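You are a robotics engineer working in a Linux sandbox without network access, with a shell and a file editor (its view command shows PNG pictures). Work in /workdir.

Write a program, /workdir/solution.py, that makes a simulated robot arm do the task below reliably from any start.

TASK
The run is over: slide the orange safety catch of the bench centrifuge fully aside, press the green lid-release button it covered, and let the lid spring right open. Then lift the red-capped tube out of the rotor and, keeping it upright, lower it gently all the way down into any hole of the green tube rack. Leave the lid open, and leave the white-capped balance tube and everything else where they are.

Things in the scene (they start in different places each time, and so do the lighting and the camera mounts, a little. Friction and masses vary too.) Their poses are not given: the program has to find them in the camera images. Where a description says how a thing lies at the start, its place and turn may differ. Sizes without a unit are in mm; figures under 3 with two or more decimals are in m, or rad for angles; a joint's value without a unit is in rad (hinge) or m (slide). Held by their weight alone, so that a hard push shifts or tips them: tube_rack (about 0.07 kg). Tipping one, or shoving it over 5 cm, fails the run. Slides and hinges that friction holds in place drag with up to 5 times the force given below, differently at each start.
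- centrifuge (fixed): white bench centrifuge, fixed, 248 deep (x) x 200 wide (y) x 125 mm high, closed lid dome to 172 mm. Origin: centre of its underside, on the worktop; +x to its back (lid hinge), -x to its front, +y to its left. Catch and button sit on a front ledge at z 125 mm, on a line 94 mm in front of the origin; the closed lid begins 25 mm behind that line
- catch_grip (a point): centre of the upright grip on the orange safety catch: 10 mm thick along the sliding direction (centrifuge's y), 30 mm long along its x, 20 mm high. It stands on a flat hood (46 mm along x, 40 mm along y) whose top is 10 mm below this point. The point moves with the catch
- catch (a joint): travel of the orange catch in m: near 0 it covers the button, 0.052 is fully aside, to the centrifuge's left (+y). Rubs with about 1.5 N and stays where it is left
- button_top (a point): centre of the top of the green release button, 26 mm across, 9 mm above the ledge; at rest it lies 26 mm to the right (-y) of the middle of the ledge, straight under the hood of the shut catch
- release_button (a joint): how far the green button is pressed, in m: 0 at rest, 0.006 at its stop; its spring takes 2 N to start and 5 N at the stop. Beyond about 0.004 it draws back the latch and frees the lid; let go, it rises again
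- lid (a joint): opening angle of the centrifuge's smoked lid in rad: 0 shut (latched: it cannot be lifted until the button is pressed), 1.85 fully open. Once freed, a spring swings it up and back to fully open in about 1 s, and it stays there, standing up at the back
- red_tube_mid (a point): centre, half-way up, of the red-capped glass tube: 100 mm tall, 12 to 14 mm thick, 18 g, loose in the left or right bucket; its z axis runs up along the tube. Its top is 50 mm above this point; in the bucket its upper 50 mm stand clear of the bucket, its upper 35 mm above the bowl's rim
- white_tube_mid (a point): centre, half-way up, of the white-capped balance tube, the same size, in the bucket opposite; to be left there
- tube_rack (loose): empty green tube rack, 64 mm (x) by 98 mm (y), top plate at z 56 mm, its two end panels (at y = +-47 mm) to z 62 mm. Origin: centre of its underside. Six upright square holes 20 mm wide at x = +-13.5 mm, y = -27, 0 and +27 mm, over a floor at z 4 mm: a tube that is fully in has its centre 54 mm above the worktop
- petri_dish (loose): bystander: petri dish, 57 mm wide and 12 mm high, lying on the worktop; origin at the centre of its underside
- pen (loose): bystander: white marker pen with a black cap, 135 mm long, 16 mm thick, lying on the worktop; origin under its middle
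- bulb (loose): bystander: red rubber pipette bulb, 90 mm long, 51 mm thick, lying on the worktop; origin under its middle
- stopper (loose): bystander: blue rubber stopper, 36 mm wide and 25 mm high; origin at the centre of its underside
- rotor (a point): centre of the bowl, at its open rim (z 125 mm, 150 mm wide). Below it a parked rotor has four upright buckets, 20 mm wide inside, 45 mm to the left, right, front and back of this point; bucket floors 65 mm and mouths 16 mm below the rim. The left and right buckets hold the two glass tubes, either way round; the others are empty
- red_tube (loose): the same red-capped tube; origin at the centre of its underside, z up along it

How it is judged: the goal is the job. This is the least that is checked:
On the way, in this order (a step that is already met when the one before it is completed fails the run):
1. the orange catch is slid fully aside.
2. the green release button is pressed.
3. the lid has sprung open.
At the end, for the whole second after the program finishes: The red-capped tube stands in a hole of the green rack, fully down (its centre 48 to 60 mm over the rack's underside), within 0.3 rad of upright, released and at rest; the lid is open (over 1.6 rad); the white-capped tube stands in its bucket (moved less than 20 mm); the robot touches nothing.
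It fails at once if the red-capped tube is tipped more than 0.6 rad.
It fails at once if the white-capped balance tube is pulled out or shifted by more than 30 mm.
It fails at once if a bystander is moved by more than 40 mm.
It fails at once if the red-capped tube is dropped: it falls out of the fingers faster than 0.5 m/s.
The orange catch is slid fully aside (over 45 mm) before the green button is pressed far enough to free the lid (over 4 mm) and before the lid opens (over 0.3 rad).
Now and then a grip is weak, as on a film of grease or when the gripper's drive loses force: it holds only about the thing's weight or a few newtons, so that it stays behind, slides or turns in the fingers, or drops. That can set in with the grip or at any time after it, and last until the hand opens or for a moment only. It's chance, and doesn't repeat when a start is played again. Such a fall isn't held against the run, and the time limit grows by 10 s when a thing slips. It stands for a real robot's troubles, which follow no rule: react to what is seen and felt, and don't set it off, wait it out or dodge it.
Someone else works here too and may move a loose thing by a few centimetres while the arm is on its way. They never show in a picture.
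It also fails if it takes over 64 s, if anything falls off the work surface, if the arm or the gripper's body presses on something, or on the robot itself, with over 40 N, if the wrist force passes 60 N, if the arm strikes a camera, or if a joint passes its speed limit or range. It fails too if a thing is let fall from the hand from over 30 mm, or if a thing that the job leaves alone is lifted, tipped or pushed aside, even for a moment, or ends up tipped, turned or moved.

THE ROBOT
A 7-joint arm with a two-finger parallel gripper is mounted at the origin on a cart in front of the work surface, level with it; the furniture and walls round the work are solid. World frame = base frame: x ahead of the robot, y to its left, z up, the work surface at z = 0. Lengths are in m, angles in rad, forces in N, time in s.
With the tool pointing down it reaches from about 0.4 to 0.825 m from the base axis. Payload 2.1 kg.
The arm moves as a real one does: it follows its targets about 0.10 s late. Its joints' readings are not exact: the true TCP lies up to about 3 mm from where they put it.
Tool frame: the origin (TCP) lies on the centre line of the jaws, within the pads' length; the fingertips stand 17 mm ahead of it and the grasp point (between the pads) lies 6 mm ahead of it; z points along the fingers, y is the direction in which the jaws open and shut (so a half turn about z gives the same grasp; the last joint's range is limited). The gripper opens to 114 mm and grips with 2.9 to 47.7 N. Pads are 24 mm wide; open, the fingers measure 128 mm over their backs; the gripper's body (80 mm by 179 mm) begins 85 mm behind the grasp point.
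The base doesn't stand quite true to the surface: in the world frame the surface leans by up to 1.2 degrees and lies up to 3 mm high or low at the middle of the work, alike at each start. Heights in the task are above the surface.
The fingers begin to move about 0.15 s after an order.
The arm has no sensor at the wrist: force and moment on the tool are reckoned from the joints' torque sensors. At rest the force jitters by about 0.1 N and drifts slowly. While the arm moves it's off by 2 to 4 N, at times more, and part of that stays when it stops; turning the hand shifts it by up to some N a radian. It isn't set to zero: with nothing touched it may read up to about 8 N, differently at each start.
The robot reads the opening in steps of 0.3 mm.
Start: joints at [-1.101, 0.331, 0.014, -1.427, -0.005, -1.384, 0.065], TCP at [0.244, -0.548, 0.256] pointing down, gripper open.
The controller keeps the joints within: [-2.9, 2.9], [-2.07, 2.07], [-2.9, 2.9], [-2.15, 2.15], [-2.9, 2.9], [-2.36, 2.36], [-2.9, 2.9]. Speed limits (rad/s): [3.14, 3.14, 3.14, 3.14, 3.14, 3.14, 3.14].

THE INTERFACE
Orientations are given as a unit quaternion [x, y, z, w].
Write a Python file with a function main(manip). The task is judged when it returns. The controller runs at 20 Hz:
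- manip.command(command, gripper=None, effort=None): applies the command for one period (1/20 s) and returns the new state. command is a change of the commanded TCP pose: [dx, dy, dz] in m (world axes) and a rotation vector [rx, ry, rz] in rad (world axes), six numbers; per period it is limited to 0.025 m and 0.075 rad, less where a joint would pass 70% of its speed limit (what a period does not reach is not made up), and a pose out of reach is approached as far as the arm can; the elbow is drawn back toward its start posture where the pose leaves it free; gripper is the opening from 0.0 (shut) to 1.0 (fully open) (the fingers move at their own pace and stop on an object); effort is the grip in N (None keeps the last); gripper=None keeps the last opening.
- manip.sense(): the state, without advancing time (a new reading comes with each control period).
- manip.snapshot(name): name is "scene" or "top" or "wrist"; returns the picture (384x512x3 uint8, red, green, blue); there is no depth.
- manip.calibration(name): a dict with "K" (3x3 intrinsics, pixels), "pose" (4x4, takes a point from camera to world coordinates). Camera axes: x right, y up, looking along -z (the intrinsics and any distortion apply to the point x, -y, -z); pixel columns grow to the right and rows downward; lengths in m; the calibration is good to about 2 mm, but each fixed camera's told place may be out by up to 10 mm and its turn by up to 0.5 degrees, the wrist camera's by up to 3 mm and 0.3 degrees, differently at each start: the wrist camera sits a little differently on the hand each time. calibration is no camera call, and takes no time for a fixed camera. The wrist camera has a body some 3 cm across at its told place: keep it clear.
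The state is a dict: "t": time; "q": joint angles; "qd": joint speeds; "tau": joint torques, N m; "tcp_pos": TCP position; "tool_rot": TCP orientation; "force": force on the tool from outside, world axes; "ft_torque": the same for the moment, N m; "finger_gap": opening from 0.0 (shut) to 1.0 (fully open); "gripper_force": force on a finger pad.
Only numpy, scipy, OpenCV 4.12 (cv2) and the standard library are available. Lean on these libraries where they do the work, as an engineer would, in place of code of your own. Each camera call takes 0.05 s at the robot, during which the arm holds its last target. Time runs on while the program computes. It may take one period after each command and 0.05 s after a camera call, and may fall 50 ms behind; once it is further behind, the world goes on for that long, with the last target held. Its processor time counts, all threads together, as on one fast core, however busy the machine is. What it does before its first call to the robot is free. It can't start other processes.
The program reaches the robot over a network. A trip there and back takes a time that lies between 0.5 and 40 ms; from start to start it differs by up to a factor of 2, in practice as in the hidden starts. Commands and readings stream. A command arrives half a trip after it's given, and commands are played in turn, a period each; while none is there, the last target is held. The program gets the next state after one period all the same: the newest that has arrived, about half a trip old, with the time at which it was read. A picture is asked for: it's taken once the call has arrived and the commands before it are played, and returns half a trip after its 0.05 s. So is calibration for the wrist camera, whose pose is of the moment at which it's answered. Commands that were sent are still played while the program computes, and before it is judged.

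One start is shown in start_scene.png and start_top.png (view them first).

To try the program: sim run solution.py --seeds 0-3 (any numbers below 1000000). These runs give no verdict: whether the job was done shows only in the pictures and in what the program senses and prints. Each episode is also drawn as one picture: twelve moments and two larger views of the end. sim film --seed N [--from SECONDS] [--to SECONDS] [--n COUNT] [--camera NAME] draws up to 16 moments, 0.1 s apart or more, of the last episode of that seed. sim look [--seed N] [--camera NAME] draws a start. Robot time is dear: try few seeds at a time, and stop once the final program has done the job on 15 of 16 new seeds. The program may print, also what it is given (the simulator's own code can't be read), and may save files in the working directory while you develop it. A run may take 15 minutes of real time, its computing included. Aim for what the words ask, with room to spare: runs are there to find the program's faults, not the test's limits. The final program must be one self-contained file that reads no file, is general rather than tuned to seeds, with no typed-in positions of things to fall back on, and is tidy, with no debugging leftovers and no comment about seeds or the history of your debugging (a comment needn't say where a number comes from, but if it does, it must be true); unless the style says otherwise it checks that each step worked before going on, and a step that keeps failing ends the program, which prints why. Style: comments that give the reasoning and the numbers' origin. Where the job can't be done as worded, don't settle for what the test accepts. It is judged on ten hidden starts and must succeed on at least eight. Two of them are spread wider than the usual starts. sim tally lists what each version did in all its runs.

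View /workdir/start_scene.png

View /workdir/start_top.png

```bash
cd /workdir; ls -la; sim --help; sim run --help; sim look --help; sim film --help; nproc; python3 -c "import matplotlib; print(1)"
```

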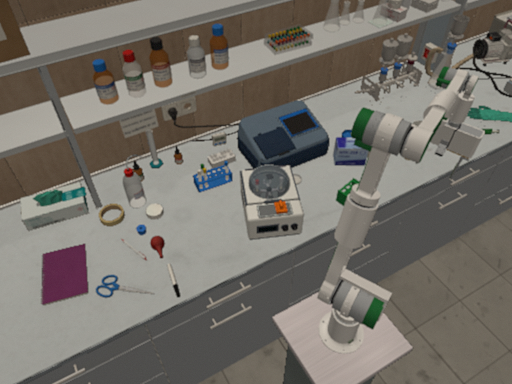

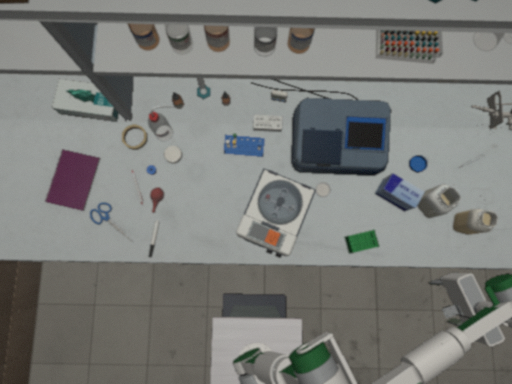

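```text
total 568
drwxr-xr-x  3 agent agent   4096 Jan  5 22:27 .
drwxr-xr-x 23 root  root    4096 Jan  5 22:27 ..
drwxr-xr-x  2 agent agent   4096 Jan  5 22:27 pics
-rw-r--r--  1 agent agent 293456 Jan  1  1970 start_scene.png
-rw-r--r--  1 agent agent 272465 Jan  1  1970 start_top.png
usage: sim [-h] {run,look,film,tally} ...

positional arguments:
  {run,look,film,tally}

options:
  -h, --help            show this help message and exit
usage: sim run [-h] [--seeds SEEDS] [--film] program

positional arguments:
  program

options:
  -h, --help     show this help message and exit
  --seeds SEEDS
  --film
usage: sim look [-h] [--seed SEED] [--camera CAMERA]

options:
  -h, --help       show this help message and exit
  --seed SEED
  --camera CAMERA
usage: sim film [-h] [--seed SEED] [--from START] [--to STOP] [--n N]
                [--camera CAMERA]

options:
  -h, --help       show this help message and exit
  --seed SEED
  --from START
  --to STOP
  --n N
  --camera CAMERA
4
Traceback (most recent call last):
  File "<string>", line 1, in <module>
    import matplotlib; print(1)
    ^^^^^^^^^^^^^^^^^
ModuleNotFoundError: No module named 'matplotlib'
```

```bash
cd /workdir; for s in 0 1 2 3 4 5 6 7 8 9 10 11; do sim look --seed $s --camera top; done; sim look --seed 0 --camera wrist; sim look --seed 0; ls pics
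```

```text
picture: /workdir/pics/look_1.png
picture: /workdir/pics/look_2.png
picture: /workdir/pics/look_3.png
picture: /workdir/pics/look_4.png
picture: /workdir/pics/look_5.png
picture: /workdir/pics/look_6.png
picture: /workdir/pics/look_7.png
picture: /workdir/pics/look_8.png
picture: /workdir/pics/look_9.png
picture: /workdir/pics/look_10.png
picture: /workdir/pics/look_11.png
picture: /workdir/pics/look_12.png
picture: /workdir/pics/look_13.png
picture: /workdir/pics/look_14.png
look_1.png
look_10.png
look_11.png
look_12.png
look_13.png
look_14.png
look_2.png
look_3.png
look_4.png
look_5.png
look_6.png
look_7.png
look_8.png
look_9.png
```

```bash
cd /workdir; cat > mos.py <<'E'
import cv2,sys,numpy as np
out,cols,sc=sys.argv[1],int(sys.argv[2]),float(sys.argv[3])
ims=[cv2.imread(f) for f in sys.argv[4:]]
ims=[cv2.resize(i,None,fx=sc,fy=sc,interpolation=cv2.INTER_CUBIC) for i in ims]
while len(ims)%cols: ims.append(np.zeros_like(ims[0]))
cv2.imwrite(out,np.vstack([np.hstack(ims[i:i+cols]) for i in range(0,len(ims),cols)]))
E
python3 mos.py m.png 4 1 pics/look_{1..12}.png;  python3 mos.py m2.png 2 1.5 pics/look_{13,14}.png
```

View /workdir/m.png

View /workdir/m2.png

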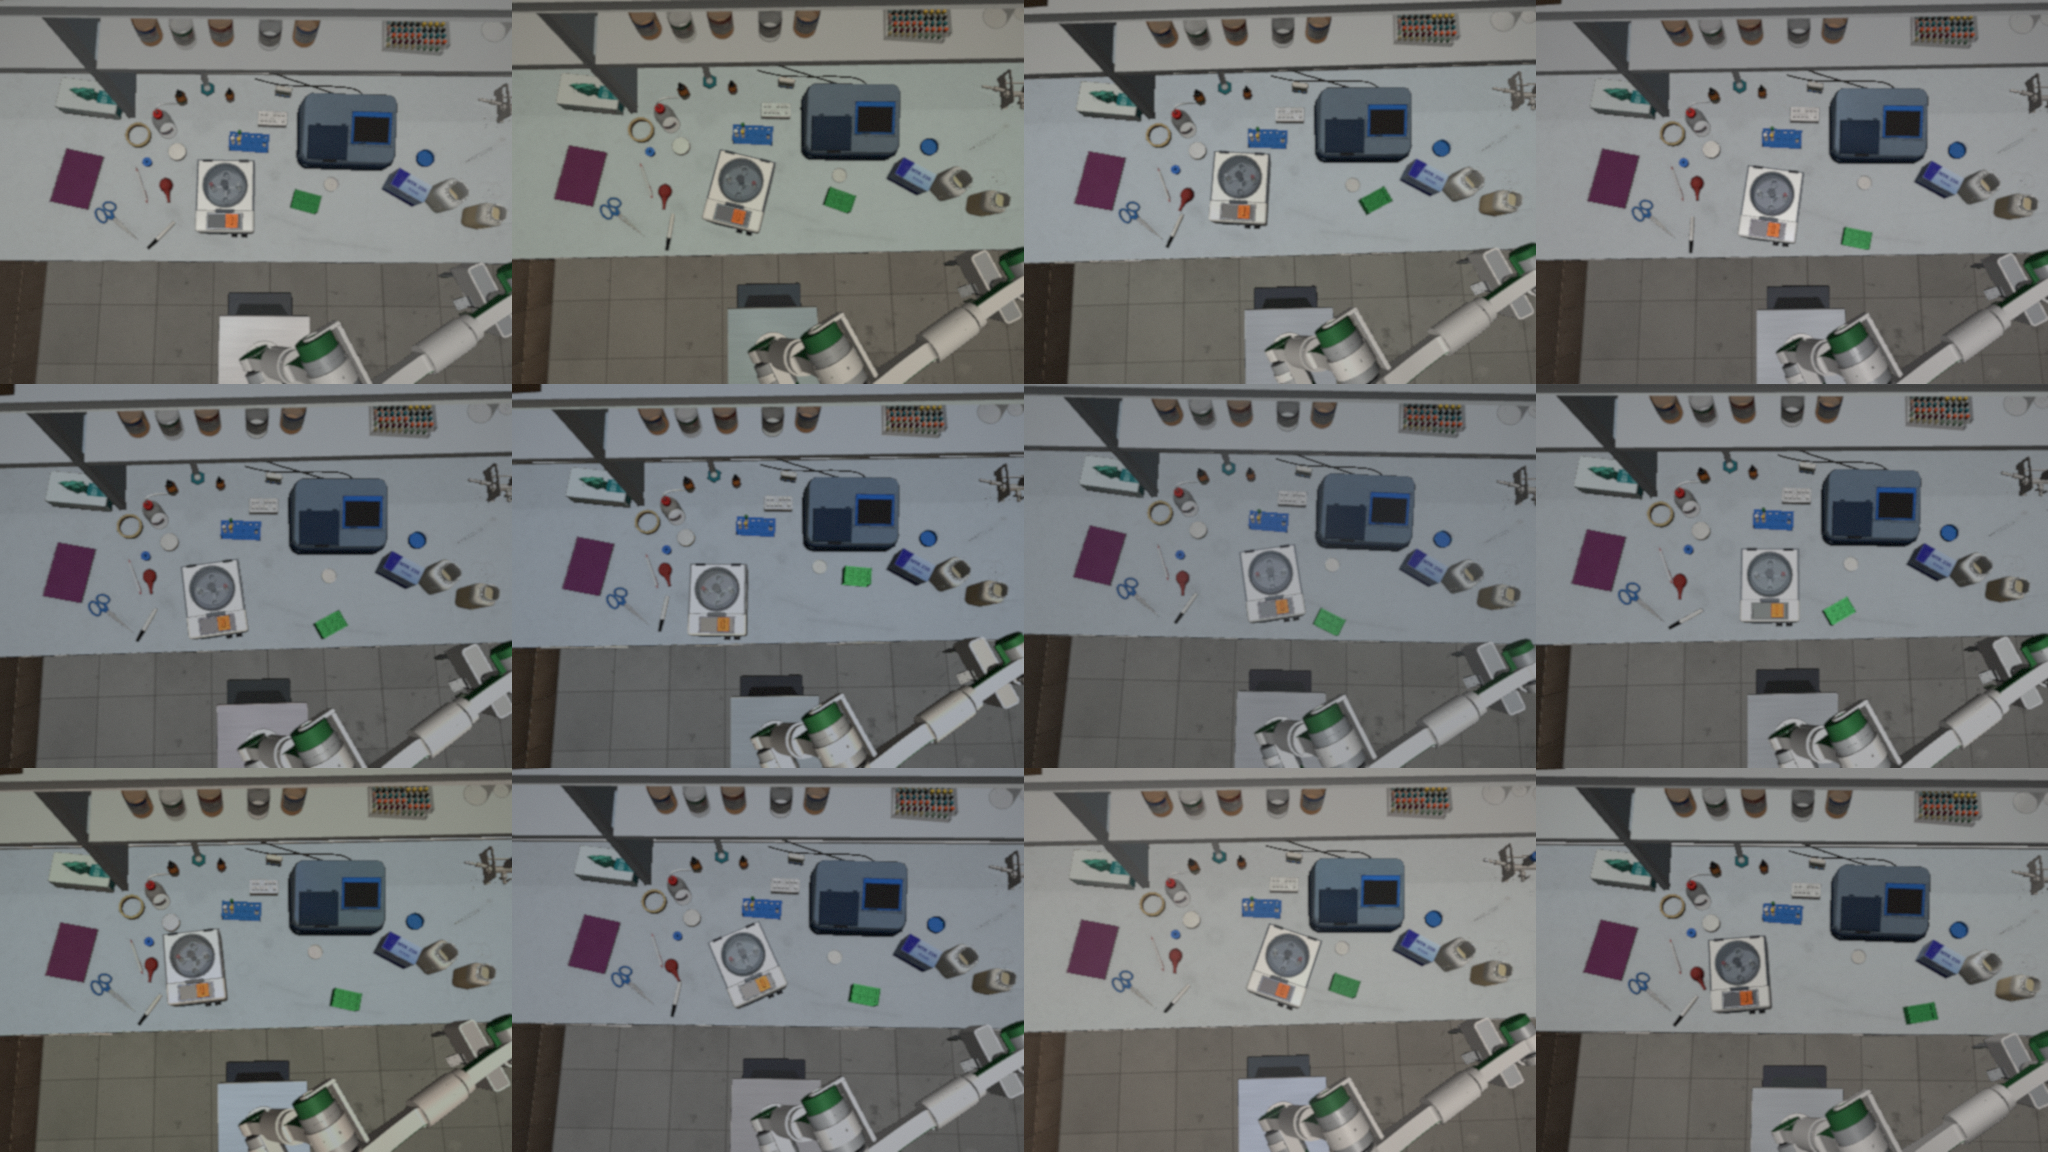

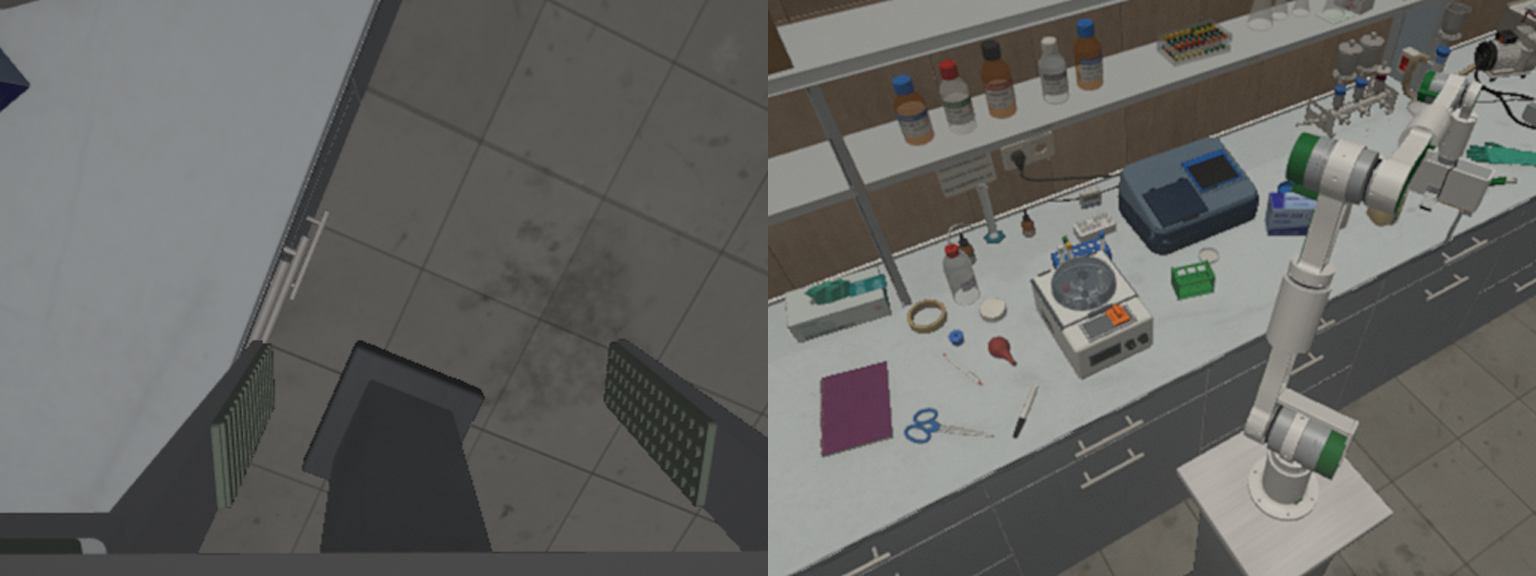

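```bash
cd /workdir; mkdir -p d; cat > p0.py <<'E'
import numpy as np, cv2
from scipy.spatial.transform import Rotation as R
np.set_printoptions(precision=4,suppress=True,linewidth=150)
def main(m):
    s=m.sense(); print(s)
    for n in ['top','scene','wrist']:
        print(n,m.calibration(n))
    T=np.eye(4);T[:3,:3]=R.from_quat(s['tool_rot']).as_matrix();T[:3,3]=s['tcp_pos']
    print(T); print(np.linalg.inv(T)@m.calibration('wrist')['pose'])
    for i in range(30):
        s=m.command([0]*6,gripper=0.0); print(s['t'],s['finger_gap'],s['gripper_force'],s['force'])
    cv2.imwrite('d/closed.png',m.snapshot('wrist')[...,::-1])
E
sim run p0.py --seeds 0
```

```text
seed 0: ran (2.86 s)
  peaks (forces smoothed over 0.04 s; joint_speed as a share of its limit): {'wrist_N': 0.49, 'joint_speed': 0.01}
  printed:
    {'t': 0.0, 'q': array([-1.0995,  0.3347,  0.0175, -1.4274, -0.0003, -1.3836,  0.0669]), 'qd': array([-0.0047, -0.0011, -0.0002,  0.0022,  0.0061,  0.0073,  0.004 ]), 'tau': array([ -2.1402, -20.7714,  -2.6061,  14.1396,  -1.156 ,  -0.0555,   0.1294]), 'tcp_pos': array([ 0.2479, -0.5467,  0.2527]), 'tool_rot': array([ 0.8392, -0.5438, -0.0005, -0.0034]), 'force': array([ 1.9965,  1.734 , -2.7702]), 'ft_torque': array([ 0.2719, -0.2076,  0.0653]), 'gripper_force': 0.0, 'finger_gap': 1.0000176149374669}
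    top {'K': array([[382.1656,   0.    , 253.1939],
           [  0.    , 382.1656, 193.592 ],
           [  0.    ,   0.    ,   1.    ]]), 'pose': array([[-0.0002,  0.9823, -0.1871,  0.3263],
           [-0.9999, -0.0021, -0.0103,  0.0262],
           [-0.0106,  0.1871,  0.9823,  1.4045],
           [ 0.    ,  0.    ,  0.    ,  1.    ]])}
    scene {'K': array([[430.5861,   0.    , 248.0501],
           [  0.    , 430.5861, 190.0312],
           [  0.    ,   0.    ,   1.    ]]), 'pose': array([[-0.508 ,  0.6241, -0.5937, -0.3854],
           [-0.8604, -0.3996,  0.3162,  0.4982],
           [-0.0399,  0.6715,  0.74  ,  1.2503],
           [ 0.    ,  0.    ,  0.    ,  1.    ]])}
    wrist {'K': array([[368.9022,   0.    , 257.8173],
           [  0.    , 368.9022, 193.2314],
           [  0.    ,   0.    ,   1.    ]]), 'pose': array([[-0.913 ,  0.3965,  0.0964,  0.2924],
           [-0.408 , -0.8845, -0.2261, -0.6063],
           [-0.0044, -0.2457,  0.9693,  0.4155],
           [ 0.    ,  0.    ,  0.    ,  1.    ]])}
    [[ 0.4086 -0.9127  0.0029  0.2479]
     [-0.9127 -0.4086  0.0062 -0.5467]
     [-0.0044 -0.0052 -1.      0.2527]
     [ 0.      0.      0.      1.    ]]
    [[-0.0006  0.9704  0.2414  0.0718]
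     [ 1.      0.0008 -0.0006 -0.0172]
     [-0.0008  0.2414 -0.9704 -0.163 ]
     [ 0.      0.      0.      1.    ]]
    0.05 1.0000176149374669 0.0 [ 2.6022  1.3953 -2.9978]
    0.1 1.0000176149374669 0.0 [ 2.3917  1.5601 -2.6982]
    0.15 1.0000176149374669 0.0 [ 1.8725  1.4353 -3.0624]
    0.2 0.974828254359697 0.0 [ 1.2331  1.5535 -3.3707]
    0.25 0.9269684692619342 0.0 [ 1.1503  0.9934 -3.6188]
    0.3 0.8715518759908403 0.0 [ 0.8953  0.2054 -3.1394]
    0.35 0.8136163466619694 0.0 [ 1.1146  0.1603 -2.8793]
    0.4 0.7531618812753215 0.0 [ 1.1058  0.1884 -2.7187]
    0.45 0.6952263519464507 0.0 [ 1.2853  0.134  -3.2229]
    0.5 0.6347718865598027 0.0 [ 1.2483  0.0132 -3.5307]
    0.55 0.5768363572309317 0.0 [ 1.0667  0.0205 -3.541 ]
    0.6 0.516381891844284 0.0 [ 1.4666  0.3361 -3.9657]
    0.65 0.4584463625154131 0.0 [ 1.5918  0.2238 -3.4238]
    0.7 0.3979918971287652 0.0 [ 1.3602  0.5543 -3.9506]
    0.75 0.33753743174211737 0.0 [ 1.7785  0.9439 -3.9411]
    0.8 0.27960190241324645 0.0 [ 1.6654  1.2233 -3.8144]
    0.85 0.21914743702659856 0.0 [ 2.2376  1.121  -3.4641]
    0.9 0.15869297163995066 0.0 [ 1.9913  1.058  -3.4456]
    0.95 0.1007574423110798 0.0 [ 2.3013  0.6231 -3.3798]
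    1.0 0.042821912982208915 0.0 [ 2.5151  1.0047 -3.5649]
    1.05 0.01511361634666197 0.0 [ 2.5419  1.0016 -3.5825]
    1.1 0.00503787211555399 0.0 [ 2.6377  0.9804 -3.4567]
    1.15 0.00503787211555399 0.0 [ 2.6687  1.0456 -3.7254]
    1.2 0.00503787211555399 0.0 [ 2.937   1.5024 -3.6037]
    1.25 0.00503787211555399 0.0 [ 2.8011  0.9914 -3.3878]
    1.3 0.00503787211555399 0.0 [ 2.7078  0.9734 -2.9808]
    1.35 0.00503787211555399 0.0 [ 2.6815  0.8438 -2.9961]
    1.4 0.00503787211555399 0.0 [ 2.5976  1.4667 -3.4144]
    1.45 0.00503787211555399 0.0 [ 2.7176  1.5399 -3.1291]
    1.5 0.00503787211555399 0.0 [ 2.5859  1.6101 -3.2615]
seed 0 drawn, picture: /workdir/pics/film_1_0.png
1 run
```

```bash
cd /workdir; cat > p1.py <<'E'
import numpy as np, cv2, pickle, time
from scipy.spatial.transform import Rotation as R
np.set_printoptions(precision=4,suppress=True,linewidth=150)
def bp(c,uv,z):
    K,T=c['K'],c['pose']; d=T[:3,:3]@np.array([(uv[0]-K[0,2])/K[0,0],-(uv[1]-K[1,2])/K[1,1],-1]); return T[:3,3]+d*(z-T[2,3])/d[2]
def down(y): return R.from_euler('z',y)*R.from_euler('x',np.pi)
def main(m):
    s=m.sense(); P=[s['tcp_pos'].copy(),R.from_quat(s['tool_rot'])]; log=[]
    def go(p,r,T,g=None):
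        n=int(T*20); dp=np.array(p)-P[0]; dr=(r*P[1].inv()).as_rotvec(); u=np.linspace(0,1,n+1); u=u**3*(10-15*u+6*u*u)
        for d in np.diff(u): s=m.command(np.r_[dp*d,dr*d],gripper=g)
        P[:]=[np.array(p),r]
        for i in range(8):
            s=m.command([0]*6)
            if i%2: print(round(s['t'],2),s['tcp_pos']-p,(R.from_quat(s['tool_rot'])*r.inv()).as_rotvec(),s['force'])
        print(s['q'])
    def snap(n):
        im=m.snapshot(n); c=m.calibration(n); log.append((n,im,c,m.sense())); cv2.imwrite(f'd/p1_{len(log)}.png',im[...,::-1]); return im,c
    im,c=snap('top'); h=cv2.cvtColor(im,cv2.COLOR_RGB2HSV)
    def blob(lo,hi,z):
        n,l,st,ce=cv2.connectedComponentsWithStats(cv2.inRange(h,lo,hi)); L=[(st[i,4],bp(c,ce[i],z)) for i in range(1,n)]
        L=[x for x in L if .3<x[1][0]<.75 and abs(x[1][1])<.5]; print(L); return max(L,key=lambda x:x[0])[1]
    o=blob((5,140,110),(22,255,255),.14); g=blob((50,110,50),(78,255,255),.05)
    go([.42,-.3,.3],down(-.6),1.5)
    go([g[0],g[1],.2],down(0),1.5); snap('wrist')
    go([g[0]-.03,g[1],.14],down(0),1); snap('wrist')
    go([g[0],g[1],.25],down(0),1)
    go([o[0],o[1],.25],down(0),1.5); snap('wrist')
    go([o[0]+.04,o[1]+.02,.33],down(0),1); snap('wrist')
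    go([o[0]-.02,o[1],.2],down(0),1.2,0.); snap('wrist'); snap('scene'); snap('top')
    pickle.dump(log,open('d/p1.pkl','wb'))
E
sim run p1.py --seeds 0; python3 mos.py m.png 2 2 d/p1_{3,4,5,6}.png
```

View /workdir/m.png

```text
seed 0: ran (13.22 s)
  peaks (forces smoothed over 0.04 s; joint_speed as a share of its limit): {'wrist_N': 0.94, 'joint_speed': 0.21}
  printed:
    [(np.int32(133), array([0.4764, 0.1134, 0.14  ]))]
    [(np.int32(453), array([ 0.5553, -0.1466,  0.05  ]))]
    1.65 [-0.0044  0.0001  0.0021] [-0.0064  0.0009 -0.0005] [-1.6072  2.0005 -4.4752]
    1.75 [-0.0048 -0.001   0.0032] [-0.0082 -0.0004 -0.0022] [-2.0732  2.7689 -5.6587]
    1.85 [-0.0046 -0.0014  0.0035] [-0.0083 -0.0014 -0.0028] [-1.7786  2.601  -5.3216]
    1.95 [-0.0044 -0.0015  0.0034] [-0.0079 -0.0013 -0.0029] [-1.4798  3.0537 -5.3968]
    [-0.687   0.1107  0.1509 -1.5909 -0.0229 -1.4361  0.0689]
    3.55 [-0.004  -0.0014  0.0027] [-0.006  -0.0041 -0.0001] [-10.2733  -0.4167  -3.3638]
    3.65 [-0.004  -0.0018  0.0029] [-0.0059 -0.0045 -0.0014] [-9.7703 -0.8609 -4.2389]
    3.75 [-0.004  -0.0019  0.0029] [-0.0057 -0.0046 -0.0019] [-9.7061 -0.6859 -4.6226]
    3.85 [-0.004  -0.0018  0.0029] [-0.0055 -0.0046 -0.0021] [-9.7882 -1.1882 -4.0951]
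    [-0.3562  0.2704  0.1991 -1.6259 -0.0607 -1.2455 -0.1429]
    5.01 [-0.0036 -0.0015  0.0039] [-0.0058 -0.0065 -0.002 ] [-7.2698 -1.2498 -3.6646]
    5.11 [-0.0041 -0.0014  0.0034] [-0.0055 -0.0055 -0.002 ] [-7.3271 -1.6455 -3.0129]
    5.21 [-0.0045 -0.0013  0.0027] [-0.0052 -0.0041 -0.002 ] [-7.9778 -2.4306 -2.2634]
    5.31 [-0.005  -0.0012  0.0022] [-0.0049 -0.0029 -0.002 ] [-6.6873 -2.0715 -2.9591]
    [-0.2812  0.2754  0.0908 -1.7652 -0.0325 -1.0984 -0.1771]
    6.46 [-0.0038 -0.0011  0.0018] [-0.0046 -0.0032 -0.0015] [-7.2742 -1.2496 -4.3984]
    6.56 [-0.004  -0.0012  0.0021] [-0.0047 -0.0032 -0.0022] [-7.5122 -1.437  -4.591 ]
    6.66 [-0.004  -0.0013  0.0024] [-0.0049 -0.0037 -0.0023] [-7.3265 -0.6491 -4.2655]
    6.76 [-0.004  -0.0014  0.0027] [-0.0051 -0.0042 -0.0023] [-7.7768 -0.3269 -4.6472]
    [-0.2464  0.2603  0.0642 -1.525  -0.0212 -1.3518 -0.1775]
    8.36 [-0.0042 -0.0006  0.0038] [-0.0051 -0.0063 -0.0018] [-7.8832 -3.4642 -2.4137]
    8.46 [-0.0046 -0.0015  0.0037] [-0.0053 -0.0061 -0.0036] [-7.8522 -2.1806 -2.4648]
    8.56 [-0.0049 -0.0019  0.003 ] [-0.0056 -0.0047 -0.0037] [-7.4828 -0.9776 -2.3648]
    8.66 [-0.0053 -0.0021  0.0021] [-0.006  -0.0028 -0.0035] [-7.9333 -1.8623 -2.8796]
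    [ 0.1922  0.0759  0.1294 -1.7454 -0.0169 -1.3202  0.3288]
    9.82 [-0.004  -0.0013  0.0026] [-0.005  -0.0045 -0.0019] [-7.6684 -3.439  -4.5774]
    9.92 [-0.0039 -0.0016  0.0027] [-0.0056 -0.0044 -0.0026] [-7.7605 -3.4557 -3.5623]
    10.02 [-0.0039 -0.0017  0.0027] [-0.0058 -0.0045 -0.0026] [-8.4091 -3.9551 -3.7144]
    10.12 [-0.0039 -0.0016  0.0028] [-0.0056 -0.0045 -0.0024] [-7.8191 -3.3882 -3.5183]
    [ 0.2492  0.1482  0.089  -1.4827 -0.0199 -1.5088  0.3408]
    11.47 [-0.0034 -0.0013  0.003 ] [-0.0052 -0.0046 -0.0021] [-7.9114 -0.8772 -3.5507]
    11.57 [-0.0036 -0.0014  0.003 ] [-0.0051 -0.005  -0.0021] [-7.5623 -0.5954 -3.6022]
    11.67 [-0.0038 -0.0014  0.003 ] [-0.0051 -0.005  -0.0021] [-7.6488 -0.7632 -3.3532]
    11.77 [-0.0039 -0.0015  0.003 ] [-0.005  -0.005  -0.0021] [-7.1866 -0.9001 -3.4301]
    [ 0.3286  0.0879 -0.0024 -1.8473 -0.0066 -1.2033  0.3306]
seed 0 drawn, picture: /workdir/pics/film_2_0.png
1 run
```

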